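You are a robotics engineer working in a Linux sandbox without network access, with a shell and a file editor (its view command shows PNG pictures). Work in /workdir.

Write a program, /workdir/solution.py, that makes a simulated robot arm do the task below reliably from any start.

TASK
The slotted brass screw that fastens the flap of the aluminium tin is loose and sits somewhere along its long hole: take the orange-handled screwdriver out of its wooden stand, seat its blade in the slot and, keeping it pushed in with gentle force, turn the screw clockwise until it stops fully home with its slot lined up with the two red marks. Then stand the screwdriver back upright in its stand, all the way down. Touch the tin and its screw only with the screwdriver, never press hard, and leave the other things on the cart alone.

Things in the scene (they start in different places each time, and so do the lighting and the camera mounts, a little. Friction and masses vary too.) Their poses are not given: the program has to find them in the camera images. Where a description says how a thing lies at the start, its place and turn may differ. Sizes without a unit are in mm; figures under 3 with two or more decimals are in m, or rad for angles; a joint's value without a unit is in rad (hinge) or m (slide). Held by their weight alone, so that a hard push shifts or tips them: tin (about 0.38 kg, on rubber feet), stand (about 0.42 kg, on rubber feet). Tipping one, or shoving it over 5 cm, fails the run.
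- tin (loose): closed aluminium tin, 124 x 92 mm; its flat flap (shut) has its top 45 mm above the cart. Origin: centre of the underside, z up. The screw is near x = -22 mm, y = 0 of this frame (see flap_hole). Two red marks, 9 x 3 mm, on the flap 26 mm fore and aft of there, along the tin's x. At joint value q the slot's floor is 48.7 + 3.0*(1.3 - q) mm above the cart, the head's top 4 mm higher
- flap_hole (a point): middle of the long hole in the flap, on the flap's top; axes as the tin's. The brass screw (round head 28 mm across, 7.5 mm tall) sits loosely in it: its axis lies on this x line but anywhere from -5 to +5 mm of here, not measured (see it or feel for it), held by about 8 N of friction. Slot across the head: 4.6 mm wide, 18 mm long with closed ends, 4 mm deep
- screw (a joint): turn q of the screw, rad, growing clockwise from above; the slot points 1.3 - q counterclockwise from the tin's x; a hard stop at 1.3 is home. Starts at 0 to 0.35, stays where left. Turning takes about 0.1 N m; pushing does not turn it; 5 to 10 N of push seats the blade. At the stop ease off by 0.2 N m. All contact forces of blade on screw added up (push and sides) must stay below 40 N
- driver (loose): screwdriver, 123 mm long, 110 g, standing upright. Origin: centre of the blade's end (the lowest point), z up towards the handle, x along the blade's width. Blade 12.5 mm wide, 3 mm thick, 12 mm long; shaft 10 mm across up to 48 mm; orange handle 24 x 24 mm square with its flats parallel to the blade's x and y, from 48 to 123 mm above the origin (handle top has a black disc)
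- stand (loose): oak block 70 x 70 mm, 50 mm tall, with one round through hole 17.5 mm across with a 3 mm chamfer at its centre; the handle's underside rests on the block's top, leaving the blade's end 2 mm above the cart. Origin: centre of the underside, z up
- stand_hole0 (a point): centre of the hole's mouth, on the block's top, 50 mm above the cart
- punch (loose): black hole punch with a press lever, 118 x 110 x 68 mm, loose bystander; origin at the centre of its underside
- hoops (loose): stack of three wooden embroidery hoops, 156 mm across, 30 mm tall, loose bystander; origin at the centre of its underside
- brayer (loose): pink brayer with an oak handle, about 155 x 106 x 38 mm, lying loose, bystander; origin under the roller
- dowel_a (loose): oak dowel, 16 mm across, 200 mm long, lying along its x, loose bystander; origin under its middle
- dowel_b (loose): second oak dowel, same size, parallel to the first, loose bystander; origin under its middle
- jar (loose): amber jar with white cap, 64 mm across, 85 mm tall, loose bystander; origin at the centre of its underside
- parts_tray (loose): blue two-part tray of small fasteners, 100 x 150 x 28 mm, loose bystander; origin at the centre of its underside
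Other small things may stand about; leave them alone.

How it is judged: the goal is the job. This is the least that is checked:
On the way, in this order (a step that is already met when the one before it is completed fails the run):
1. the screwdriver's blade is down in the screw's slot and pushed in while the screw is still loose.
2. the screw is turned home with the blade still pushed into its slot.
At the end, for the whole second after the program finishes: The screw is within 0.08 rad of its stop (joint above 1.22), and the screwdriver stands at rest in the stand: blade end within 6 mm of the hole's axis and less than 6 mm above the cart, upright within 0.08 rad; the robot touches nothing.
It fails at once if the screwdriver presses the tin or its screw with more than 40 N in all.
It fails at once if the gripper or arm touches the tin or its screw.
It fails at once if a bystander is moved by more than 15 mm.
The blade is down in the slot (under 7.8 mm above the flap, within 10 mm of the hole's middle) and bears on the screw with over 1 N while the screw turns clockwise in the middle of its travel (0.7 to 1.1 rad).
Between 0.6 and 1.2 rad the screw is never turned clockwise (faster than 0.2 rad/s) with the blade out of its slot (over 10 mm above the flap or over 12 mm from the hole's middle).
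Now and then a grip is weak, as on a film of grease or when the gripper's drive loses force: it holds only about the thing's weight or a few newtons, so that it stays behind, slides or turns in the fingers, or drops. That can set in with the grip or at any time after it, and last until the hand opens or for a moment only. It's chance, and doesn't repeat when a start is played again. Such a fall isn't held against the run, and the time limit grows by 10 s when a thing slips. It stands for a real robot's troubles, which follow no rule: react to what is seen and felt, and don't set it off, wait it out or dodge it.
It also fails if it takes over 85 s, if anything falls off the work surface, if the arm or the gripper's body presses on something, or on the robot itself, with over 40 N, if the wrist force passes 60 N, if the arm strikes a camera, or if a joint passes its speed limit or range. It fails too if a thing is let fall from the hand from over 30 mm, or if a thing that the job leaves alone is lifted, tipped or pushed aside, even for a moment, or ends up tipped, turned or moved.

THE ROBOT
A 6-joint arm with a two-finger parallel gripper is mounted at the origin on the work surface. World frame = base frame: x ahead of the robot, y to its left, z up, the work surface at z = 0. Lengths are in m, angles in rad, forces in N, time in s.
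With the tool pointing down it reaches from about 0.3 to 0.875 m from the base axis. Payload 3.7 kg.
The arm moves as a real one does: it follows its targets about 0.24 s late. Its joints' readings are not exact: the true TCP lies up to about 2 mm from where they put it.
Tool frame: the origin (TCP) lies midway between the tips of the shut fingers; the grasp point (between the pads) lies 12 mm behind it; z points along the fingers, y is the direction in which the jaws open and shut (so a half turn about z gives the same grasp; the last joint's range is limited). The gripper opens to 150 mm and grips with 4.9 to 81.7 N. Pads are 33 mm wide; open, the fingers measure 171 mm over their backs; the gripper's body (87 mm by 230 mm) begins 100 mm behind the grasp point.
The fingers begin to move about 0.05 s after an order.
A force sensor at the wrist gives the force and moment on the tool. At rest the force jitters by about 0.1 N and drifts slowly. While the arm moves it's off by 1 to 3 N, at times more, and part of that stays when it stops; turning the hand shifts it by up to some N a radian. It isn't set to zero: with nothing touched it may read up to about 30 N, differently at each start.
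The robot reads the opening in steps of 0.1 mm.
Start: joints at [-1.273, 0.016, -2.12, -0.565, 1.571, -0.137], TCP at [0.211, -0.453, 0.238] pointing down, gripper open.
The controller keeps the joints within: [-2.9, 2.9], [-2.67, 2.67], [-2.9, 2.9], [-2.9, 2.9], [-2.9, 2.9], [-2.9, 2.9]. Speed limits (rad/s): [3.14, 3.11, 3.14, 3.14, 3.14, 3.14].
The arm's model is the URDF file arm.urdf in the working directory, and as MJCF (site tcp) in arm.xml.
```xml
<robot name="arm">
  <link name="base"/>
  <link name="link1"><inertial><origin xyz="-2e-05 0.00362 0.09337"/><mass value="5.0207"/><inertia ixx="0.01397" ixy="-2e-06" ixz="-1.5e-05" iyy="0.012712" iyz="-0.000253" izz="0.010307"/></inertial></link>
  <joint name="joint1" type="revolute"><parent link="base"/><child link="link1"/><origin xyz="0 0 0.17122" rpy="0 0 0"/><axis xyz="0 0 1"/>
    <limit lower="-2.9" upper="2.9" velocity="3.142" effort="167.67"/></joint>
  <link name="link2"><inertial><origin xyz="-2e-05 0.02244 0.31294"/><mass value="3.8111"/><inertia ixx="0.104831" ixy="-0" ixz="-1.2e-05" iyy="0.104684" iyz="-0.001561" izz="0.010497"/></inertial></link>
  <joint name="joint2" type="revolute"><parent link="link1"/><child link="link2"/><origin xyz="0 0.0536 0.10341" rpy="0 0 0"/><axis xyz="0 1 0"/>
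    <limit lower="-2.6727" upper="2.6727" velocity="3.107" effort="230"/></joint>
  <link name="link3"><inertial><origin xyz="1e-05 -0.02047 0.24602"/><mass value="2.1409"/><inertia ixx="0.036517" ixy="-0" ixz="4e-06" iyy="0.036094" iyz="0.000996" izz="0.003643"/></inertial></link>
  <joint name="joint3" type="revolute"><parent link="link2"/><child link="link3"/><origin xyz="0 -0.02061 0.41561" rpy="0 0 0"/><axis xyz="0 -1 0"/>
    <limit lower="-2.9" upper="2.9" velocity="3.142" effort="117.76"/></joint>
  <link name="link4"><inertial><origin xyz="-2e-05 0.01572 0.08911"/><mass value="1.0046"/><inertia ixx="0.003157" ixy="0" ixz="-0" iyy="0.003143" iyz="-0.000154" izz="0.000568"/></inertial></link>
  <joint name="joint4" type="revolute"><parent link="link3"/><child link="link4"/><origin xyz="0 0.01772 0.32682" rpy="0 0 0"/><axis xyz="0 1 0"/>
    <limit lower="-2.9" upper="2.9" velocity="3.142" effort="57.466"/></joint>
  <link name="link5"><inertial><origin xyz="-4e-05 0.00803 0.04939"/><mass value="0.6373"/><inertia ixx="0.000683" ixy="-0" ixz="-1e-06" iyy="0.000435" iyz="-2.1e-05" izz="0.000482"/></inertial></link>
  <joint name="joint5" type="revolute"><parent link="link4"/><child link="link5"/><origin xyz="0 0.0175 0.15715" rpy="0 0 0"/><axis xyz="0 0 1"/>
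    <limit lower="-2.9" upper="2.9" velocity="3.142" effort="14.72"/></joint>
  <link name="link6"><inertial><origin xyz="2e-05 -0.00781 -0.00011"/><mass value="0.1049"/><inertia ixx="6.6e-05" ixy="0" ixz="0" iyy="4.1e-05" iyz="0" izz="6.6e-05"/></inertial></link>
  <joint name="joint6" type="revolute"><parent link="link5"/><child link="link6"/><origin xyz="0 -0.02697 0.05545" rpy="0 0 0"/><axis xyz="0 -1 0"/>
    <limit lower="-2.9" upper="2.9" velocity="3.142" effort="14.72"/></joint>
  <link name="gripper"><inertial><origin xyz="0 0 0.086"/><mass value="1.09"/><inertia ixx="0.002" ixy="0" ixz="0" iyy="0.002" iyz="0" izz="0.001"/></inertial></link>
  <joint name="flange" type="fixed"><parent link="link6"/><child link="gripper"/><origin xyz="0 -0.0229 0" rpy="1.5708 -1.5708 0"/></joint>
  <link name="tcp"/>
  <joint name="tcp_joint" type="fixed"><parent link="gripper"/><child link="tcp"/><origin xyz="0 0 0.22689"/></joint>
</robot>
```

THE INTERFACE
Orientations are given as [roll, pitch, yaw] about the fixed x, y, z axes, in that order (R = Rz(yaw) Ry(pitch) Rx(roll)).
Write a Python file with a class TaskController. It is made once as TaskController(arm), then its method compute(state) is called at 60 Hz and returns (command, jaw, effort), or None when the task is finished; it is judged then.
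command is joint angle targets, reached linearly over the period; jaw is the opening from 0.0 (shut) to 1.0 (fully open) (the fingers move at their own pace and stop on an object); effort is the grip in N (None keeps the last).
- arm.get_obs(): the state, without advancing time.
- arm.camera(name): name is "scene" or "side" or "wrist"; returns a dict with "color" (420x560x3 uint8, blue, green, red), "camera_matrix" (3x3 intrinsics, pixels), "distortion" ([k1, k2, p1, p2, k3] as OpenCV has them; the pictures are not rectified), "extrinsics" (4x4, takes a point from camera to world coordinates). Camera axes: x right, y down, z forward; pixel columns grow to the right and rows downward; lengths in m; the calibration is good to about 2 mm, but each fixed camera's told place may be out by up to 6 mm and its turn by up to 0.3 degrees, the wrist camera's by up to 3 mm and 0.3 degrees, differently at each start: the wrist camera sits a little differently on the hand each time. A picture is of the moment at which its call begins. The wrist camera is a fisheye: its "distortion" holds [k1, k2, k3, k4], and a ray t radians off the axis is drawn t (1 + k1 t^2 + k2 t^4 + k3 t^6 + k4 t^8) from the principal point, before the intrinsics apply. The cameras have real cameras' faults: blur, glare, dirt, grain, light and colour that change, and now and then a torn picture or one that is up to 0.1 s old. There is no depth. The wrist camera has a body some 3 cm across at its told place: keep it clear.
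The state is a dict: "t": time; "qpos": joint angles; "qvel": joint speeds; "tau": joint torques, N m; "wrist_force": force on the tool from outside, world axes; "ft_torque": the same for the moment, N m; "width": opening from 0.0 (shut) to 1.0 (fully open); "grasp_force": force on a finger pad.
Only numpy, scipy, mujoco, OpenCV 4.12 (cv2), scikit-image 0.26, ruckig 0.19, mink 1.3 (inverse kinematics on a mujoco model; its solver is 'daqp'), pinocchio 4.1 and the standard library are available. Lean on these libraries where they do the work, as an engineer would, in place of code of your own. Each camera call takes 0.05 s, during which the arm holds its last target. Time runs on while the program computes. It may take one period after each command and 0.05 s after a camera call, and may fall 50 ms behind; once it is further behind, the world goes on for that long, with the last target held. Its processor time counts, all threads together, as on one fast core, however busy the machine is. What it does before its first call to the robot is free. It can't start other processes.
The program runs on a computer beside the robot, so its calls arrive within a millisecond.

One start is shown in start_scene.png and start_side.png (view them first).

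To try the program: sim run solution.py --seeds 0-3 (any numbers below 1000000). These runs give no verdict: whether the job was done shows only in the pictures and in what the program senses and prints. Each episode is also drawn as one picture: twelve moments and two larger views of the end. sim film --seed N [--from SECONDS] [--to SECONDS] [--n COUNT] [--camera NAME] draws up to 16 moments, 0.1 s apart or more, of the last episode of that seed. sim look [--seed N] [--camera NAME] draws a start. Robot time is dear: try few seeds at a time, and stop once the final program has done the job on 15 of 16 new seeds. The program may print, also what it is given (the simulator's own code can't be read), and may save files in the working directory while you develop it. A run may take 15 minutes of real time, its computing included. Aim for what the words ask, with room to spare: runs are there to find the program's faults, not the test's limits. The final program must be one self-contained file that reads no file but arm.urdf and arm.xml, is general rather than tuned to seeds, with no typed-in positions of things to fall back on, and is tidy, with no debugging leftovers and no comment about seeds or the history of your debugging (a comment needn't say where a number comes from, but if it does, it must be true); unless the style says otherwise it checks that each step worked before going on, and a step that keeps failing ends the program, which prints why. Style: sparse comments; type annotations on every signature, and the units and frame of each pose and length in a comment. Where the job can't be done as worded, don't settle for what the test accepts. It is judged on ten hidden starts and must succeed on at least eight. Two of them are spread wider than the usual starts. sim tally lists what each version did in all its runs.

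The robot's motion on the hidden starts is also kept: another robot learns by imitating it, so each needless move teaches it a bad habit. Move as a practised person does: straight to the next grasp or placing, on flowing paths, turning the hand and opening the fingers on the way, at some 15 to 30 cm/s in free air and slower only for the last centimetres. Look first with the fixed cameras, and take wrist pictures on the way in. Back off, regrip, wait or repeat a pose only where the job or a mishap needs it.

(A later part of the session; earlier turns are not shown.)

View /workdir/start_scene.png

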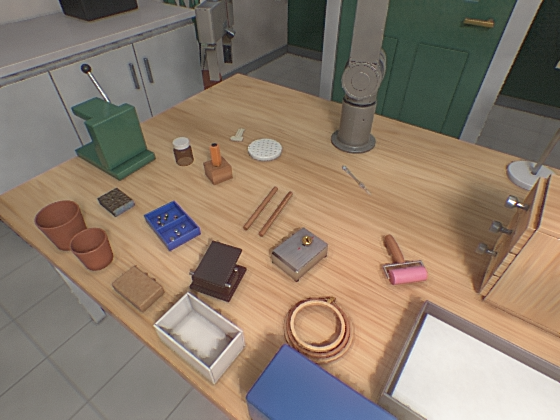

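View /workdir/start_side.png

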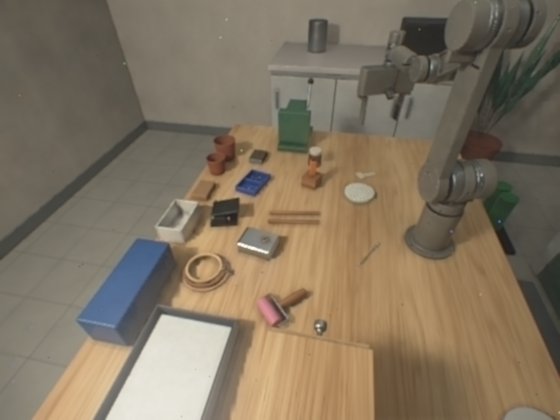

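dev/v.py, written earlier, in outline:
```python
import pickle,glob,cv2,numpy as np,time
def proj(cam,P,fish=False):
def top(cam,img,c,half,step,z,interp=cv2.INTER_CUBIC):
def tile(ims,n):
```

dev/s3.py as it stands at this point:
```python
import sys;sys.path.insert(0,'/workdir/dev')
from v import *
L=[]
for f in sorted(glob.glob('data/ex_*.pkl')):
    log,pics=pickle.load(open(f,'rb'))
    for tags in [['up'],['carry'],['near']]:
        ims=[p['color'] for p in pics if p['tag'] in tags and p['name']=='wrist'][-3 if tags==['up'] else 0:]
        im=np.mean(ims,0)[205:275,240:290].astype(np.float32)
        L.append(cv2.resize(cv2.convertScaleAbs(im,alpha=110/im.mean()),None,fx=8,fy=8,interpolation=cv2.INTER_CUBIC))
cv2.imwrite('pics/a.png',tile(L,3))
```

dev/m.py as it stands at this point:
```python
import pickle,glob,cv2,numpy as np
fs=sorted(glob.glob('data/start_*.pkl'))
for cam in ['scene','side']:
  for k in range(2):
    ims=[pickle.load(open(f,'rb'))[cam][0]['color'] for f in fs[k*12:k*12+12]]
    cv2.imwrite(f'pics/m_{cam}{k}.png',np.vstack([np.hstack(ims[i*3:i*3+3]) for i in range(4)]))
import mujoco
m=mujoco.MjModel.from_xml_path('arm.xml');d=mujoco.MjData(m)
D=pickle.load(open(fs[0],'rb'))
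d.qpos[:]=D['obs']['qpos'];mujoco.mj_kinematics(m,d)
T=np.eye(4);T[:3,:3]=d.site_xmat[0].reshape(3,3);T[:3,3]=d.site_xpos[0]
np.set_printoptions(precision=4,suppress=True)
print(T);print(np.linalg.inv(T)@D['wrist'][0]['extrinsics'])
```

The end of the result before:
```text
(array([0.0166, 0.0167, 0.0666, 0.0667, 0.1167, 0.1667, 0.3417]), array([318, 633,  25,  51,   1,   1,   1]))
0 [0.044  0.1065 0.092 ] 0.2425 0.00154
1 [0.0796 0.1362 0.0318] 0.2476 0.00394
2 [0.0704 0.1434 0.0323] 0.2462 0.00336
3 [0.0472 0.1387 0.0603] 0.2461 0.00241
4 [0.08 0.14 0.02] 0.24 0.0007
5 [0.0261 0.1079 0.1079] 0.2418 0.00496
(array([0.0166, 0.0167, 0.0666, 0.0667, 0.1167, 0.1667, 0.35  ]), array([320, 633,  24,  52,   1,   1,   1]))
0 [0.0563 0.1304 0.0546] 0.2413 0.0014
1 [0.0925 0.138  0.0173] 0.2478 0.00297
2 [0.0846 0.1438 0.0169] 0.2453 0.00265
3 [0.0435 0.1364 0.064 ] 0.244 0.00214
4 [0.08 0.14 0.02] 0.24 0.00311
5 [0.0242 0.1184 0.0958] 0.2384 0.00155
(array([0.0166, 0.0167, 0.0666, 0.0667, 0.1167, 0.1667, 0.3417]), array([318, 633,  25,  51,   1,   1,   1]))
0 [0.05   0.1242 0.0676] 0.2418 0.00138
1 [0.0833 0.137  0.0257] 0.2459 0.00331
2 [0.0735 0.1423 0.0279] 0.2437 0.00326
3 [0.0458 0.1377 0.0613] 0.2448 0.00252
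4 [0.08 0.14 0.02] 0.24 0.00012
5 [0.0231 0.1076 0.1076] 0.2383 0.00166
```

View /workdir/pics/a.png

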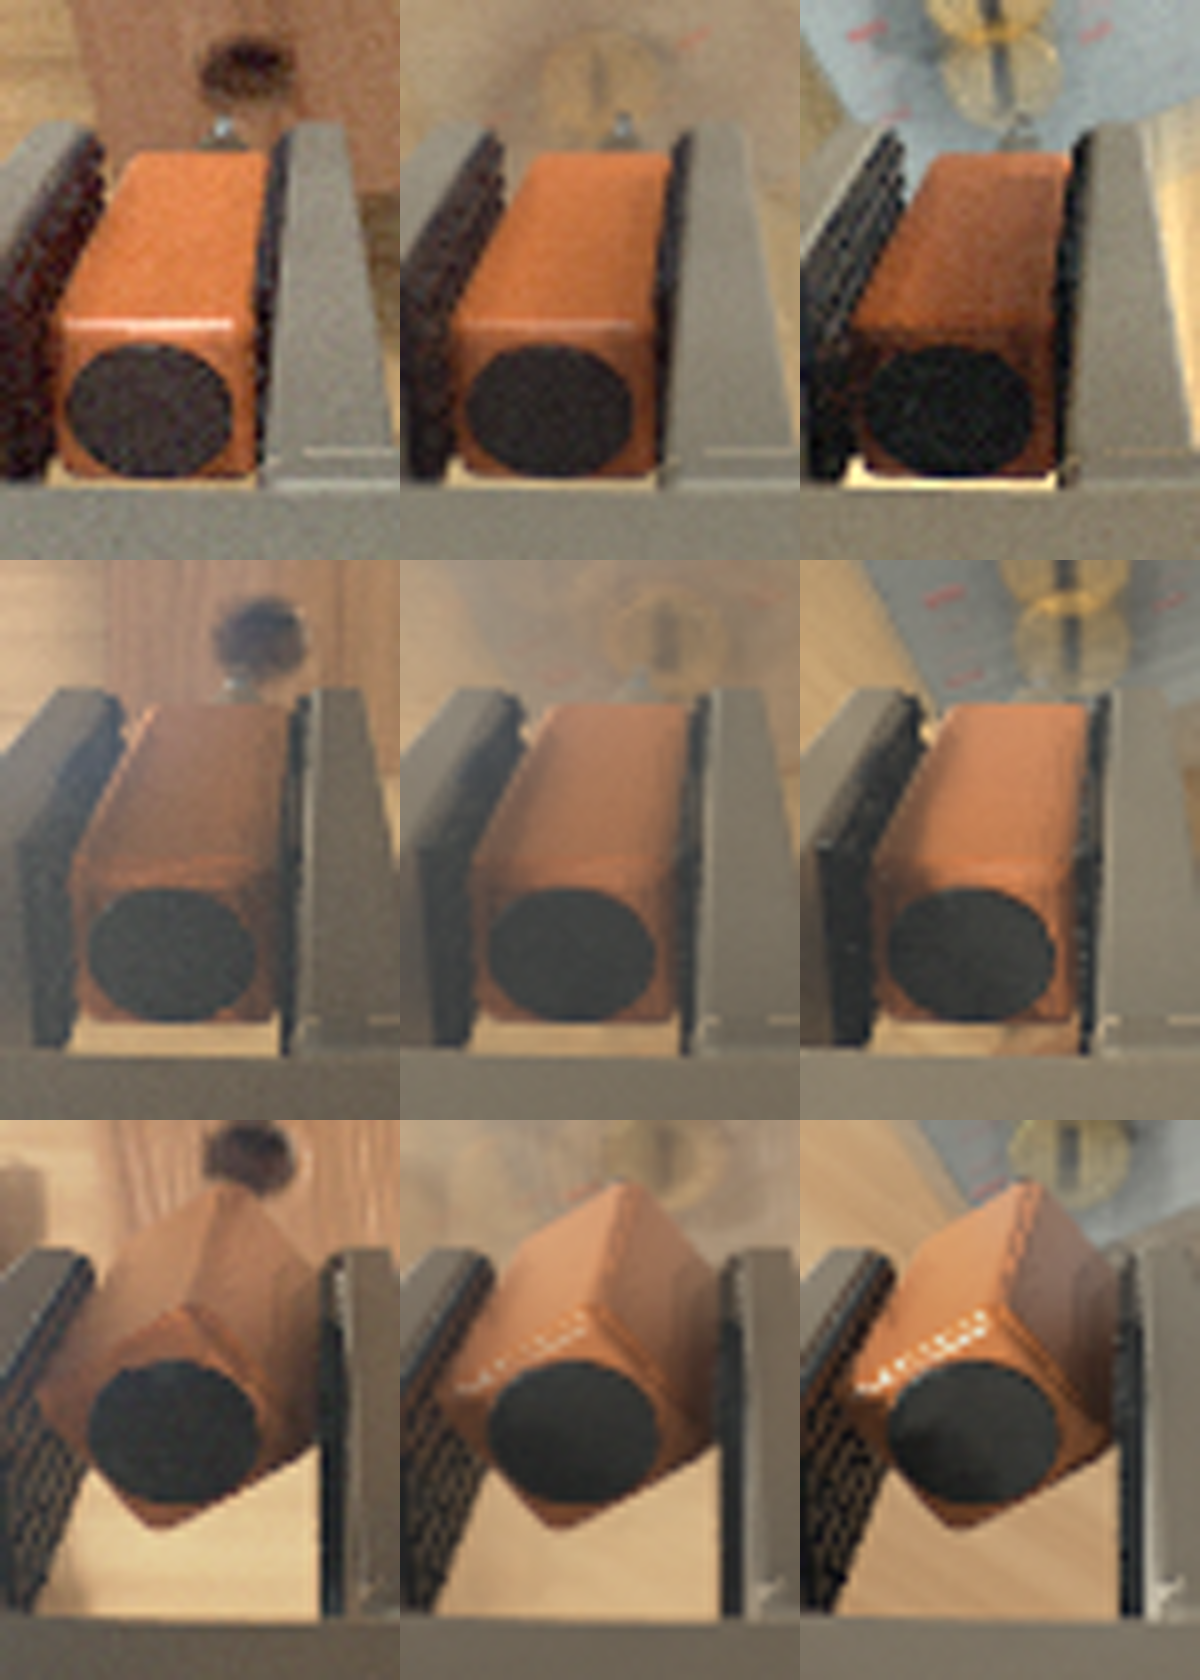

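```bash
cd /workdir; cat > dev/p1_vision.py <<'E'
"""Take the screwdriver from its stand, turn the tin's screw home, and stand it back.

Lengths are in m, angles in rad, forces in N, moments in N m, times in s. Points are in the
world (base) frame unless a comment names another. A hand pose is the TCP's
[x, y, z, yaw, pitch], oriented as Rz(yaw) Ry(pitch) Rx(pi): pitch 0 points straight down.
"""
from __future__ import annotations

from collections import deque
from dataclasses import dataclass
from typing import Any, Callable, Generator

import cv2
import mink
import mujoco
import numpy as np
import ruckig
from scipy.optimize import least_squares
from scipy.spatial.transform import Rotation

Array = np.ndarray
Steps = Generator[None, None, Any]  # a routine that yields once per control period

# Screwdriver, m, in its own frame (origin at the blade's end, z up the shaft).
HANDLE_HALF = 0.012
HANDLE_BOTTOM = 0.048
HANDLE_TOP = 0.123
DISC_RADIUS = 0.0108
# Heights above the cart, m.
STOWED_TIP_Z = 0.002
STAND_TOP_Z = 0.050
FLAP_Z = 0.045
HOME_FLOOR_Z = 0.0487
# Screw: m, m per rad, rad.
SLOT_DEPTH = 0.004
SCREW_LEAD = 0.003
SCREW_TRAVEL = 1.3
# Square searched by the fixed cameras, m: its centre and half side span the arm's reach ahead.
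SEARCH_CENTRE = np.array([0.55, 0.0])
SEARCH_HALF = 0.44
SEARCH_STEP = 0.004


def wrap(angle: Any, period: float = 2 * np.pi) -> Any:
    return (angle + period / 2) % period - period / 2


def heading(yaw: float) -> Array:
    return np.array([np.cos(yaw), np.sin(yaw)])


def turn_z(yaw: float) -> Array:
    return Rotation.from_euler("z", yaw).as_matrix()


def soft(inside: Array, width: float) -> Array:
    """Mask with an edge `width` m wide, from a signed distance (m, positive inside)."""
    return np.clip(inside / width + 0.5, 0, 1)


def contrast_kernel(plus: Array, minus: Array) -> Array:
    return (plus / plus.sum() - minus / minus.sum()).astype(np.float32)


def grid(half: float, step: float) -> tuple[Array, Array]:
    """World x and y offsets (m) of the cells of a plan view."""
    n = round(half / step)
    ticks = np.arange(-n, n + 1) * step
    return tuple(np.meshgrid(ticks, ticks))


def peak(score: Array, step: float) -> tuple[Array, float]:
    """Offset (m) of a plan view's best cell from its middle, and that cell's score."""
    _, best, _, cell = cv2.minMaxLoc(score.astype(np.float32))
    return (np.array(cell) - (len(score) - 1) / 2) * step, best


def orangeness(bgr: Array) -> Array:
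    return (bgr @ np.float32([-0.5, -1, 1.5])) / (bgr @ np.ones(3, np.float32) + 12)


def yellowness(bgr: Array) -> Array:
    return (bgr @ np.float32([-1, 0.5, 0.5])) / (bgr @ np.ones(3, np.float32) + 12)


@dataclass
class View:
    """An undistorted picture."""

    image: Array
    intrinsics: Array
    pose: Array  # 4x4, camera to world (or to whichever frame points are given in), m

    def matrix(self) -> Array:
        return self.intrinsics @ np.linalg.inv(self.pose)[:3]

    def project(self, points: Array) -> Array:
        matrix = self.matrix()
        rays = points @ matrix[:, :3].T + matrix[:, 3]
        return rays[..., :2] / rays[..., 2:]

    def sample(self, pixels: Array) -> Array:
        cells = pixels.reshape(-1, pixels.shape[-2], 2).astype(np.float32)
        colours = cv2.remap(self.image, cells, None, cv2.INTER_LINEAR)
        return colours.reshape(*pixels.shape[:-1], 3).astype(np.float32)

    def plan(self, centre: Array, z: float, half: float, step: float,
             layer: Array | None = None) -> Array:
        """The picture (or a layer made from it) laid on the level plane at height z; all in m."""
        n = round(half / step)
        cells = np.array([[step, 0, centre[0] - n * step], [0, step, centre[1] - n * step],
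                          [0, 0, z], [0, 0, 1]])
        return cv2.warpPerspective(self.image if layer is None else layer, self.matrix() @ cells,
                                   (2 * n + 1, 2 * n + 1),
                                   flags=cv2.INTER_LINEAR | cv2.WARP_INVERSE_MAP).astype(np.float32)


class Cameras:
    WRIST_PINHOLE = np.array([[400.0, 0, 300], [0, 400.0, 360], [0, 0, 1]])
    WRIST_SIZE = (600, 520)

    def __init__(self, arm: Any) -> None:
        self.arm = arm
        self.maps: dict[str, tuple[Array, Array]] = {}

    def take(self, name: str) -> View:
        shot = self.arm.camera(name)
        lens = (shot["camera_matrix"], np.asarray(shot["distortion"], float), np.eye(3))
        pinhole = self.WRIST_PINHOLE if name == "wrist" else shot["camera_matrix"]
        if name not in self.maps and name == "wrist":
            self.maps[name] = cv2.fisheye.initUndistortRectifyMap(
                *lens, pinhole, self.WRIST_SIZE, cv2.CV_16SC2)
        elif name not in self.maps:
            self.maps[name] = cv2.initUndistortRectifyMap(
                *lens, pinhole, shot["color"].shape[1::-1], cv2.CV_16SC2)
        image = cv2.remap(shot["color"], *self.maps[name], cv2.INTER_CUBIC)
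        return View(image, pinhole, np.array(shot["extrinsics"]))


def survey(view: View, layer: Array, z: float) -> Array:
    return view.plan(SEARCH_CENTRE, z, SEARCH_HALF, SEARCH_STEP, layer)


def smoothed(view: View) -> Array:
    return cv2.GaussianBlur(view.image.astype(np.float32), (0, 0), 0.6)


def orange_bars(view: View) -> Array:
    """How much more orange each pixel is than its surroundings, for narrow things only."""
    orange = cv2.GaussianBlur(orangeness(smoothed(view)), (0, 0), 0.8)
    return cv2.morphologyEx(orange, cv2.MORPH_TOPHAT, np.ones((19, 19), np.uint8))


def spot_driver(scene: View, side: View) -> tuple[Array, float]:
    """Rough xy (m) of the standing screwdriver, an orange post with a dark top, and a score."""
    posts = []
    for view in (scene, side):
        bars = orange_bars(view)
        levels = np.array([survey(view, bars, z) for z in (0.065, 0.08, 0.095, 0.11)])
        posts.append((levels.mean(0) + levels.min(0)) / 2)
    red = np.log(smoothed(scene)[..., 2] + 4)
    dark = cv2.morphologyEx(red, cv2.MORPH_BLACKHAT, np.ones((9, 9), np.uint8))
    top = survey(scene, cv2.GaussianBlur(dark, (0, 0), 1), STOWED_TIP_Z + HANDLE_TOP)
    offset, score = peak(posts[0] * cv2.dilate(posts[1], np.ones((5, 5))) * np.sqrt(top), SEARCH_STEP)
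    return SEARCH_CENTRE + offset, score


def spot_tin(scene: View, side: View) -> tuple[Array, float, float]:
    """Rough xy (m) of the screw, a brass spot on a grey rectangle; the tin's yaw; a score."""
    greys = []
    for view in (scene, side):
        bgr = smoothed(view)
        warmth = survey(view, (bgr[..., 2] - bgr[..., 0]) / (bgr.sum(2) + 12), FLAP_Z)
        cooler = np.median(warmth[60:160, 30:130]) - warmth
        greys.append(np.clip(cooler / 0.12, 0, 1) * np.clip((0.45 - cooler) / 0.12, 0, 1))
    grey = (2 * greys[0] + cv2.dilate(greys[1], np.ones((3, 3)))) / 3
    x, y = grid(0.1, SEARCH_STEP)
    radius = np.hypot(x, y)
    yaws = np.arange(-np.pi, np.pi, np.pi / 16)
    fits = []
    for yaw in yaws:
        along, across = x * np.cos(yaw) + y * np.sin(yaw), y * np.cos(yaw) - x * np.sin(yaw)
        outside = np.maximum(abs(along - 0.022) - 0.060, abs(across) - 0.045)
        flap, rim = (outside < 0) & (radius > 0.02), (outside > 0.004) & (outside < 0.016)
        fits.append(cv2.filter2D(grey, -1, np.float32(flap / flap.sum() - 0.5 * rim / rim.sum())))
    fits = np.array(fits)
    yellow = survey(scene, yellowness(smoothed(scene)), FLAP_Z + 0.009)
    brass = cv2.filter2D(yellow, -1, contrast_kernel(radius < 0.013, (radius > 0.02) & (radius < 0.034)))
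    offset, score = peak(np.clip(fits.max(0) - 0.3, 0, 1) * np.clip(brass, 0, 0.2), SEARCH_STEP)
    col, row = np.round((offset + SEARCH_HALF) / SEARCH_STEP).astype(int)
    return SEARCH_CENTRE + offset, yaws[fits[:, row, col].argmax()], score


def match(layer: Array, kernel: Array) -> Array:
    return cv2.matchTemplate(layer, kernel, cv2.TM_CCORR)


def find_disc(view: View, near: Array, z: float, reach: float) -> tuple[Array, float]:
    """xy (m) of the handle's black disc at height z within `reach` of `near`, and its contrast."""
    step, half = 0.0004, 0.014
    radius = np.hypot(*grid(half, step))
    plan = view.plan(near, z, half + reach, step)
    layer = np.log(plan[..., 2] + 8) + 2 * orangeness(plan)
    inner = soft(DISC_RADIUS - radius, step)
    kernel = contrast_kernel(soft(DISC_RADIUS + 0.002 - radius, step) - inner,
                             inner * (0.15 + soft(radius - DISC_RADIUS + 0.002, step)))
    offset, score = peak(match(layer, kernel), step)
    return near + offset, score


def handle_turn_scores(view: View, xy: Array, yaws: Array) -> Array:
    """How well the standing handle's edges fit the picture at each yaw; xy in m."""
    angles = yaws[:, None] + np.pi / 4 + np.arange(4) * np.pi / 2
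    corners = xy + 1.37 * HANDLE_HALF * np.stack([np.cos(angles), np.sin(angles)], -1)
    normals = np.stack([np.cos(angles + np.pi / 4), np.sin(angles + np.pi / 4)], -1)
    facing = normals @ (view.pose[:2, 3] - xy) > HANDLE_HALF
    low, high = (view.project(np.dstack([corners, np.full(angles.shape, STOWED_TIP_Z + z)]))
                 for z in (HANDLE_BOTTOM, HANDLE_TOP - 0.001))
    start = np.concatenate([high, low, low], 1)
    end = np.concatenate([np.roll(high, -1, 1), np.roll(low, -1, 1), high], 1)
    seen = np.concatenate([np.ones_like(facing), facing, facing | np.roll(facing, 1, 1)], 1)
    length = np.linalg.norm(end - start, axis=-1, keepdims=True)
    gap = 0.001 * view.intrinsics[0, 0] / np.linalg.norm(view.pose[:3, 3] - [*xy, 0.1]) + 0.3
    normal = ((end - start)[..., ::-1] * [1, -1] / length * gap)[:, :, None]
    points = start[:, :, None] + (end - start)[:, :, None] * np.linspace(0.06, 0.94, 14)[:, None]
    step = np.log((view.sample(points + normal) + 8) / (view.sample(points - normal) + 8))
    step -= 0.6 * step.mean(-1, keepdims=True)
    strength = np.sqrt(np.linalg.norm(step.mean(2), axis=-1)) * seen * np.sqrt(length[..., 0])
    return strength.sum(1) / np.sqrt(length[..., 0]).mean(0).sum()


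@dataclass
class Screw:
    xy: Array  # m, the head's centre
    slot_yaw: float  # rad, the slot's direction
    tin_yaw: float  # rad, the direction of the red marks

    def to_go(self) -> float:
        """Clockwise turn (rad) left to the stop."""
        return self.slot_yaw - self.tin_yaw

    def top_z(self) -> float:
        """Height (m) of the head's top."""
        return HOME_FLOOR_Z + SLOT_DEPTH + SCREW_LEAD * self.to_go()


def find_screw(view: View, guess: Screw, reach: float) -> Screw | None:
    """Measure head, slot and marks in a close picture, the head within `reach` (m) of the guess."""
    step = 0.0005
    radius = np.hypot(*grid(0.019, step))
    head = contrast_kernel((radius > 0.009) & (radius < 0.014), (radius > 0.014) & (radius < 0.019))
    yellow = yellowness(view.plan(guess.xy, guess.top_z() - 0.003, 0.019 + reach, step))
    offset, brass = peak(match(yellow, head), step)
    centre = guess.xy + offset

    step = 0.00025
    x, y = grid(0.012, step)
    bright = np.log(view.plan(centre, guess.top_z() - 0.001, 0.014, step)[..., 1:].mean(2) + 8)

    def fit_slot(yaw: float) -> tuple[Array, float]:
        along, across = abs(x * np.cos(yaw) + y * np.sin(yaw)), abs(y * np.cos(yaw) - x * np.sin(yaw))
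        slot = soft(0.009 - along, 0.001) * soft(0.0023 - across, 0.001)
        land = soft(0.0115 - np.hypot(x, y), 0.001) * soft(0.0052 - across, 0.001)
        return peak(match(bright, contrast_kernel(np.clip(land - slot, 0, 1), slot)), step)

    yaws = guess.tin_yaw + np.arange(-0.4, 1.9, 0.15)
    yaws = yaws[np.argmax([fit_slot(yaw)[1] for yaw in yaws])] + np.linspace(-0.12, 0.12, 5)
    bend, slope, _ = np.polyfit(yaws, [fit_slot(yaw)[1] for yaw in yaws], 2)
    slot_yaw = float(np.clip(-slope / (2 * bend), yaws[0], yaws[-1]))
    offset, dark = fit_slot(slot_yaw)

    step = 0.0005
    plan = view.plan(centre, FLAP_Z, 0.042, step)
    red = cv2.GaussianBlur((plan[..., 2] - plan[..., 1]) / (plan.sum(2) + 12), (0, 0), 2)
    x, y = grid(0.042, step)
    flap = (np.hypot(x, y) > 0.018) & (np.hypot(x, y) < 0.036)
    red = np.float32(np.clip(red - np.median(red[flap]), 0, 1) * (np.hypot(x, y) > 0.017))
    marks, strengths = [], []
    for sign in (1, -1):
        around = sign * 0.026 * heading(guess.tin_yaw)
        spot, strength = peak(cv2.GaussianBlur(red, (0, 0), 2)
                              * (np.hypot(x - around[0], y - around[1]) < 0.011), step)
        weight = np.clip(red - strength / 2, 0, 1) * (np.hypot(x - spot[0], y - spot[1]) < 0.007) + 1e-12
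        marks.append([np.average(x, weights=weight), np.average(y, weights=weight)])
        strengths.append(strength)
    span = np.subtract(*marks)
    DBG.append((brass, dark, min(strengths), np.linalg.norm(span)))
    if brass < 0.05 or dark < 0.12 or min(strengths) < 0.015 or abs(np.linalg.norm(span) - 0.052) > 0.005:
        return None
    tin_yaw = guess.tin_yaw + wrap(np.arctan2(span[1], span[0]) - guess.tin_yaw)
    return Screw(centre + offset, slot_yaw, tin_yaw)
DBG=[]
E
cat > dev/t1.py <<'E'
import sys;sys.path.insert(0,'/workdir/dev')
from p1_vision import *
import pickle,glob,time
from v import tile
np.set_printoptions(precision=4,suppress=True,linewidth=150)
class A:
    def camera(s,n): return s.c
a=A();C=Cameras(a)
def V(c,n=None): a.c=c;return C.take(n or c['name'])
yaws=np.radians(np.arange(-45,45,3))
if __name__=='__main__':
  L=[]
  for f in sorted(glob.glob('data/start_*.pkl')):
    D=pickle.load(open(f,'rb'));t=time.time();sc,si=V(D['scene'][0],'scene'),V(D['side'][0],'side')
    d,s=spot_driver(sc,si);b=spot_tin(sc,si);p,k=find_disc(sc,d,.125,.008);S=handle_turn_scores(sc,p,yaws)
    sc2=V(D['scene'][1],'scene');S2=handle_turn_scores(sc2,find_disc(sc2,d,.125,.008)[0],yaws)
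    print(d,round(s,3),b[0],np.array(b[1:]),p-d,round(k,2),np.degrees(yaws[[S.argmax(),S2.argmax()]]),round(time.time()-t,2))
  for f in sorted(glob.glob('data/ex_*.pkl')):
    log,pics=pickle.load(open(f,'rb'));sc,si=V(pics[0]),V(pics[1]);d,s=spot_driver(sc,si);b=spot_tin(sc,si);print(f,d,b)
    for c in pics:
        if c['name']!='wrist':continue
        v=V(c)
        if c['tag'] in('in','down') and np.linalg.norm(v.pose[:2,3]-d)<.2:
            t=time.time();p,k=find_disc(v,d,.125,.015);S=handle_turn_scores(v,p,yaws)
            print(c['tag'],v.pose[:3,3]-[*d,0],p*1e3,round(k,2),np.degrees(yaws[S.argmax()]).round(),(S.max()-S.mean()).round(3),round(time.time()-t,3))
        if c['tag'] in('carry','near') and np.linalg.norm(v.pose[:2,3]-b[0])<.2:
            t=time.time();r=find_screw(v,Screw(b[0],b[1]+1.1,b[1]),.012)
            print(c['tag'],v.pose[:3,3]-[*b[0],0],r and np.r_[r.xy*1e3,r.slot_yaw,r.tin_yaw],np.array(DBG[-1]),round(time.time()-t,3))
E
python3 dev/t1.py
```

```text
[0.618 0.26 ] 0.038 [ 0.438 -0.104] [0.3927 0.0565] [-0.0024 -0.0004] 0.46 [3. 3.] 0.1
[ 0.63 -0.06] 0.027 [0.43  0.144] [-0.3927  0.0668] [-0.0004 -0.0052] 0.39 [33. 33.] 0.08
[0.662 0.1  ] 0.054 [ 0.454 -0.072] [-0.1963  0.0527] [-0.002  -0.0012] 0.4 [-30. -30.] 0.09
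[ 0.598 -0.152] 0.025 [0.582 0.136] [-0.3927  0.0781] [-0.0056  0.0036] 0.34 [-15. -15.] 0.09
[ 0.546 -0.08 ] 0.04 [0.486 0.12 ] [-0.3927  0.0751] [-0.0028  0.0004] 0.39 [6. 6.] 0.09
[0.546 0.104] 0.037 [ 0.494 -0.204] [0.1963 0.0472] [ 0.     -0.0024] 0.43 [39. 39.] 0.08
[0.506 0.232] 0.024 [ 0.47  -0.164] [-0.1963  0.0441] [-0.0016  0.002 ] 0.46 [-21. -21.] 0.09
[ 0.638 -0.136] 0.027 [0.454 0.104] [0.     0.0642] [ 0.0056 -0.0024] 0.36 [-33. -30.] 0.08
[ 0.55 -0.18] 0.026 [0.558 0.152] [0.1963 0.0795] [ 0.0024 -0.0024] 0.3 [-39. -39.] 0.08
[0.478 0.216] 0.03 [ 0.602 -0.192] [0.1963 0.0682] [ 0.0004 -0.0012] 0.43 [-6. -6.] 0.08
[ 0.63 -0.14] 0.027 [0.51  0.132] [-0.3927  0.075 ] [-0.0032 -0.0016] 0.39 [0. 3.] 0.09
[0.538 0.316] 0.04 [ 0.442 -0.076] [-0.1963  0.0519] [-0.0032 -0.0028] 0.41 [33. 33.] 0.08
[0.502 0.216] 0.049 [ 0.594 -0.224] [-0.1963  0.0626] [-0.0008 -0.0024] 0.4 [39. 39.] 0.09
[ 0.646 -0.2  ] 0.026 [0.438 0.112] [-0.1963  0.0739] [-0.0004 -0.0008] 0.36 [ 9. 12.] 0.08
[0.678 0.16 ] 0.041 [ 0.47 -0.08] [0.3927 0.0616] [-0.0004 -0.0024] 0.43 [-6. -6.] 0.09
[ 0.63  -0.188] 0.013 [0.618 0.192] [-0.3927  0.0643] [-0.002   0.0008] 0.35 [-9. -9.] 0.09
[ 0.534 -0.132] 0.044 [0.63  0.104] [0.     0.0737] [-0.0032  0.002 ] 0.31 [-21. -21.] 0.09
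[0.558 0.084] 0.043 [ 0.506 -0.236] [0.     0.0413] [ 0.0012 -0.0008] 0.35 [-33. -33.] 0.08
[0.582 0.2  ] 0.045 [ 0.502 -0.216] [-0.1963  0.0484] [-0.0032  0.0004] 0.42 [-9. -9.] 0.08
[0.474 0.048] 0.033 [ 0.462 -0.196] [0.    0.061] [-0.0036  0.004 ] 0.36 [-21. -21.] 0.08
[0.442 0.26 ] 0.031 [ 0.518 -0.184] [-0.1963  0.0537] [ 0.0028 -0.0024] 0.4 [36. 33.] 0.08
[ 0.574 -0.012] 0.024 [0.43  0.212] [-0.3927  0.0484] [ 0.0016 -0.002 ] 0.33 [42. 42.] 0.08
[ 0.53  -0.172] 0.045 [0.642 0.148] [-0.1963  0.0818] [-0.0008 -0.002 ] 0.37 [ 33. -39.] 0.08
[0.566 0.192] 0.032 [ 0.61 -0.12] [0.1963 0.0613] [-0.002  -0.0008] 0.22 [24. 24.] 0.08
data/ex_1799219397016121488.pkl [0.618 0.26 ] (array([ 0.438, -0.104]), np.float64(0.39269908169872814), 0.0565171018242836)
in [ 0.0005 -0.1568  0.3841] [609.2 260. ] 0.37 -3.0 0.053 0.002
in [ 0.0345 -0.0906  0.377 ] [612.  261.6] 0.41 -3.0 0.051 0.001
in [ 0.0557 -0.0476  0.3722] [610.8 261.2] 0.48 -6.0 0.056 0.001
in [ 0.0662 -0.0266  0.3696] [612.4 260.4] 0.5 -6.0 0.082 0.001
in [ 0.0696 -0.0213  0.3685] [612.  260.8] 0.57 -3.0 0.08 0.001
in [ 0.0714 -0.0188  0.3679] [612.  260.4] 0.61 -3.0 0.106 0.001
in [ 0.0718 -0.0182  0.3676] [611.2 261.2] 0.6 -3.0 0.051 0.001
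down [ 0.0692 -0.0178  0.3472] [611.2 261.2] 0.61 0.0 0.052 0.001
down [ 0.071  -0.0177  0.3474] [611.2 261.2] 0.6 0.0 0.077 0.001
down [ 0.0718 -0.0176  0.3455] [611.6 261.2] 0.57 -3.0 0.069 0.001
down [ 0.0722 -0.0176  0.335 ] [611.6 261.2] 0.56 0.0 0.053 0.001
down [ 0.0721 -0.0177  0.3146] [611.6 261.2] 0.55 0.0 0.056 0.001
down [ 0.072  -0.0177  0.2942] [610.4 261.6] 0.56 -24.0 0.042 0.001
down [ 0.072  -0.0177  0.2823] [610.4 259.2] 0.55 -3.0 0.093 0.001
down [ 0.072  -0.0177  0.2792] [610.  261.2] 0.55 -3.0 0.076 0.001
down [ 0.072  -0.0177  0.2783] [610.  261.2] 0.56 -3.0 0.087 0.001
carry [0.0927 0.1414 0.3858] None [0.0347 0.2621 0.0704 0.0463] 0.019
carry [0.06   0.1057 0.3868] None [0.0843 0.0821 0.0269 0.0495] 0.018
carry [0.0383 0.0819 0.3876] None [0.0792 0.349  0.1486 0.0451] 0.018
carry [0.0278 0.0707 0.388 ] None [0.1269 0.8898 0.1054 0.0469] 0.019
carry [0.0246 0.0676 0.3878] [ 428.     -114.        1.5549    0.3641] [0.1626 0.9197 0.2327 0.0516] 0.02
carry [0.0237 0.0669 0.3875] [ 428.     -115.25      1.5382    0.3627] [0.1662 0.859  0.2218 0.0514] 0.019
near [0.0235 0.0666 0.3875] [ 428.     -115.        1.5425    0.3654] [0.1703 0.8448 0.2589 0.051 ] 0.019
near [0.0233 0.0664 0.3874] [ 428.     -114.75      1.5397    0.3625] [0.1664 0.9215 0.2249 0.0513] 0.019
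near [0.0229 0.0646 0.3862] [ 428.     -115.        1.5334    0.365 ] [0.1721 0.9147 0.205  0.0519] 0.018
near [0.0226 0.0573 0.3772] [ 428.     -114.25      1.5642    0.364 ] [0.1762 0.9091 0.2036 0.0521] 0.018
near [0.0219 0.0467 0.3641] [ 428.     -114.75      1.5331    0.3595] [0.1732 0.9497 0.1956 0.0519] 0.018
near [0.0213 0.0395 0.3556] [ 428.     -114.5       1.57      0.3597] [0.1777 0.9557 0.2302 0.0518] 0.018
near [0.0211 0.0373 0.3535] [ 428.     -114.        1.5394    0.3634] [0.1849 1.0223 0.2292 0.0522] 0.018
near [0.021  0.0367 0.353 ] [ 428.     -113.75      1.5435    0.3627] [0.1845 1.0413 0.2178 0.0519] 0.018
near [0.021  0.0365 0.3527] [ 428.     -114.        1.5413    0.3627] [0.1799 0.9898 0.2268 0.0516] 0.018
near [0.021  0.0365 0.3525] [ 428.     -114.        1.5458    0.3629] [0.1806 1.0632 0.2409 0.0521] 0.018
data/ex_1799219397247354693.pkl [ 0.598 -0.152] (array([0.582, 0.136]), np.float64(-0.39269908169872103), 0.0780934989452362)
in [-0.101  -0.1704  0.3998] [ 606. -144.] 0.47 42.0 0.047 0.001
in [-0.0472 -0.124   0.39  ] [ 588.  -159.6] 0.28 -9.0 0.051 0.001
in [-0.0022 -0.0833  0.3816] [ 588.4 -161.2] 0.35 -12.0 0.037 0.001
in [ 0.0313 -0.0518  0.3751] [ 588.4 -161.6] 0.42 -15.0 0.039 0.001
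in [ 0.0527 -0.0321  0.3712] [ 589.2 -161.2] 0.45 -9.0 0.043 0.001
in [ 0.063  -0.0226  0.3686] [ 588.8 -161.6] 0.54 0.0 0.036 0.001
in [ 0.0664 -0.0193  0.3679] [ 589.2 -161.6] 0.56 3.0 0.052 0.001
in [ 0.0673 -0.0185  0.3677] [ 588.4 -161.2] 0.6 3.0 0.042 0.001
in [ 0.0677 -0.018   0.3675] [ 588.8 -161.6] 0.6 3.0 0.04 0.001
down [ 0.0651 -0.0177  0.3472] [ 588.8 -158.4] 0.56 -18.0 0.05 0.001
down [ 0.067  -0.0177  0.3474] [ 589.2 -161.2] 0.56 -18.0 0.043 0.001
down [ 0.0676 -0.0178  0.3459] [ 589.2 -161.2] 0.57 3.0 0.048 0.001
down [ 0.0682 -0.0179  0.3349] [ 588.  -160.8] 0.59 3.0 0.035 0.001
down [ 0.0681 -0.0178  0.3146] [ 589.2 -158.4] 0.58 -18.0 0.046 0.001
down [ 0.068  -0.0178  0.294 ] [ 589.6 -158.4] 0.65 -18.0 0.041 0.001
down [ 0.068  -0.0178  0.2822] [ 589.2 -158. ] 0.69 -18.0 0.071 0.001
down [ 0.068  -0.0178  0.2792] [ 589.2 -158. ] 0.71 -18.0 0.072 0.001
down [ 0.068  -0.0178  0.2783] [ 588.8 -158. ] 0.7 -18.0 0.06 0.001
carry [ 0.081  -0.1504  0.382 ] [579.5    126.       0.8913  -0.3263] [0.0806 0.2363 0.0407 0.0517] 0.018
carry [ 0.0772 -0.0932  0.3843] [579.5    125.5      0.8609  -0.3192] [0.0843 0.252  0.0467 0.0519] 0.018
carry [ 0.0716 -0.041   0.3852] [579.75   125.5      0.8482  -0.3244] [0.1131 0.3801 0.0868 0.0519] 0.018
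carry [ 0.0666 -0.0003  0.3876] [580.25   125.75     0.8373  -0.3279] [0.1216 0.467  0.1144 0.052 ] 0.018
carry [0.0636 0.0249 0.3874] [580.     125.25     0.8259  -0.3277] [0.1318 0.5219 0.1203 0.0522] 0.018
carry [0.0621 0.0364 0.3873] [580.25   125.25     0.8489  -0.3272] [0.1272 0.6302 0.1272 0.0519] 0.018
carry [0.0616 0.0399 0.3874] [580.25   125.25     0.8328  -0.3287] [0.1223 0.6294 0.1386 0.0519] 0.019
carry [0.0614 0.0409 0.3874] [580.     125.       0.8296  -0.3268] [0.1166 0.6819 0.1447 0.0516] 0.018
near [0.0613 0.0412 0.3874] [580.     125.       0.8306  -0.3252] [0.1142 0.7203 0.1301 0.0518] 0.018
near [0.0613 0.0415 0.3874] [580.     125.       0.8432  -0.3211] [0.1146 0.657  0.1377 0.0522] 0.018
near [0.0602 0.0411 0.386 ] [580.25   125.5      0.8343  -0.3279] [0.1159 0.686  0.1368 0.052 ] 0.018
near [0.0552 0.0354 0.3769] [580.     125.25     0.8325  -0.3296] [0.136  0.6335 0.1431 0.0523] 0.018
near [0.0482 0.0271 0.3639] [580.25   125.5      0.8429  -0.3281] [0.1384 0.712  0.1381 0.0525] 0.018
near [0.0435 0.0216 0.3556] [580.5    125.75     0.8401  -0.3272] [0.1393 0.649  0.1467 0.0516] 0.018
near [0.042  0.02   0.3536] [579.75   125.       0.8302  -0.3277] [0.1407 0.6506 0.1574 0.0521] 0.018
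near [0.0415 0.0196 0.353 ] [580.     125.5      0.8247  -0.3283] [0.1427 0.6529 0.1494 0.0519] 0.018
near [0.0413 0.0194 0.3526] [580.25   125.75     0.8251  -0.3267] [0.1427 0.7017 0.1567 0.0518] 0.018
near [0.0413 0.0193 0.3525] [580.25   125.5      0.8269  -0.3273] [0.1414 0.6905 0.1602 0.0517] 0.018
data/ex_1799219399813001538.pkl [ 0.63 -0.06] (array([0.43 , 0.144]), np.float64(-0.39269908169872103), 0.06681790947914124)
in [-0.0528 -0.1505  0.3904] [635.2 -58. ] 0.31 6.0 0.017 0.002
in [-0.004  -0.0998  0.3821] [636.8 -62.4] 0.34 -33.0 0.024 0.001
in [ 0.0323 -0.0606  0.376 ] [635.6 -63.6] 0.43 39.0 0.043 0.001
in [ 0.0552 -0.0353  0.3713] [636.4 -63.2] 0.49 39.0 0.063 0.001
in [ 0.0665 -0.0235  0.3688] [636.4 -63.2] 0.58 24.0 0.04 0.001
in [ 0.0702 -0.0197  0.368 ] [635.2 -63.2] 0.63 -45.0 0.023 0.001
in [ 0.0714 -0.0185  0.3677] [636.4 -63.2] 0.63 33.0 0.031 0.001
in [ 0.0717 -0.018   0.3676] [635.6 -63.2] 0.65 36.0 0.027 0.001
down [ 0.0691 -0.0177  0.3472] [636.8 -60.4] 0.78 36.0 0.049 0.001
down [ 0.071  -0.0177  0.3474] [636. -60.] 0.77 33.0 0.047 0.001
down [ 0.0719 -0.0178  0.3455] [636. -60.] 0.73 36.0 0.048 0.001
down [ 0.0722 -0.0178  0.3349] [635.2 -60. ] 0.75 36.0 0.039 0.001
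down [ 0.0721 -0.0178  0.3146] [636.4 -60. ] 0.75 33.0 0.04 0.001
down [ 0.072  -0.0178  0.2941] [636. -60.] 0.78 36.0 0.057 0.001
down [ 0.072  -0.0178  0.2823] [636.4 -60. ] 0.83 39.0 0.052 0.001
down [ 0.072  -0.0178  0.2792] [635.6 -60. ] 0.87 42.0 0.064 0.001
down [ 0.072  -0.0178  0.2783] [636. -60.] 0.91 39.0 0.065 0.001
carry [ 0.1519 -0.0652  0.3841] [434.75   142.75     0.6855  -0.3832] [0.1271 0.3095 0.0935 0.0518] 0.018
carry [ 0.1197 -0.027   0.3856] [435.25   142.5      0.657   -0.3829] [0.1284 0.3868 0.1334 0.052 ] 0.018
carry [0.0939 0.0026 0.3867] [435.75   142.5      0.6713  -0.3795] [0.1265 0.4514 0.1562 0.0519] 0.018
carry [0.0774 0.0212 0.3873] [436.25   143.       0.5721  -0.3817] [0.1131 0.5639 0.1732 0.0519] 0.018
carry [0.0698 0.0296 0.3876] [436.25   142.5      0.6774  -0.3818] [0.1237 0.7141 0.192  0.0524] 0.019
carry [0.0674 0.0321 0.3876] [435.5    142.       0.6647  -0.3759] [0.1246 0.9369 0.1918 0.0522] 0.019
carry [0.0666 0.0328 0.3875] [435.75   142.       0.6649  -0.3733] [0.13   0.8496 0.1971 0.0516] 0.019
near [0.0664 0.033  0.3875] [435.75   142.       0.6571  -0.3764] [0.1319 0.938  0.1846 0.0521] 0.019
near [0.0662 0.0331 0.3874] [435.75   142.       0.681   -0.3728] [0.1316 0.989  0.1868 0.0521] 0.018
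near [0.0645 0.0326 0.3858] [435.75   142.       0.6643  -0.3785] [0.1367 1.0137 0.196  0.0512] 0.018
near [0.059  0.0277 0.3775] [436.     142.25     0.6573  -0.3836] [0.1487 1.0124 0.1745 0.0519] 0.018
near [0.0512 0.0207 0.3642] [436.     142.25     0.6529  -0.383 ] [0.1529 0.9048 0.1722 0.0521] 0.018
near [0.0458 0.0159 0.3557] [435.5    142.       0.6414  -0.3821] [0.1572 0.9371 0.188  0.052 ] 0.019
near [0.0442 0.0144 0.3536] [435.75   142.25     0.6755  -0.3845] [0.1568 0.9982 0.195  0.052 ] 0.019
near [0.0437 0.014  0.353 ] [435.75   142.25     0.6772  -0.3814] [0.1601 1.0227 0.195  0.0521] 0.018
near [0.0435 0.0139 0.3527] [435.75   142.25     0.6771  -0.383 ] [0.1561 1.0427 0.1981 0.0523] 0.018
near [0.0434 0.0138 0.3525] [435.75   142.25     0.6765  -0.3846] [0.1584 1.071  0.1996 0.0521] 0.019
```

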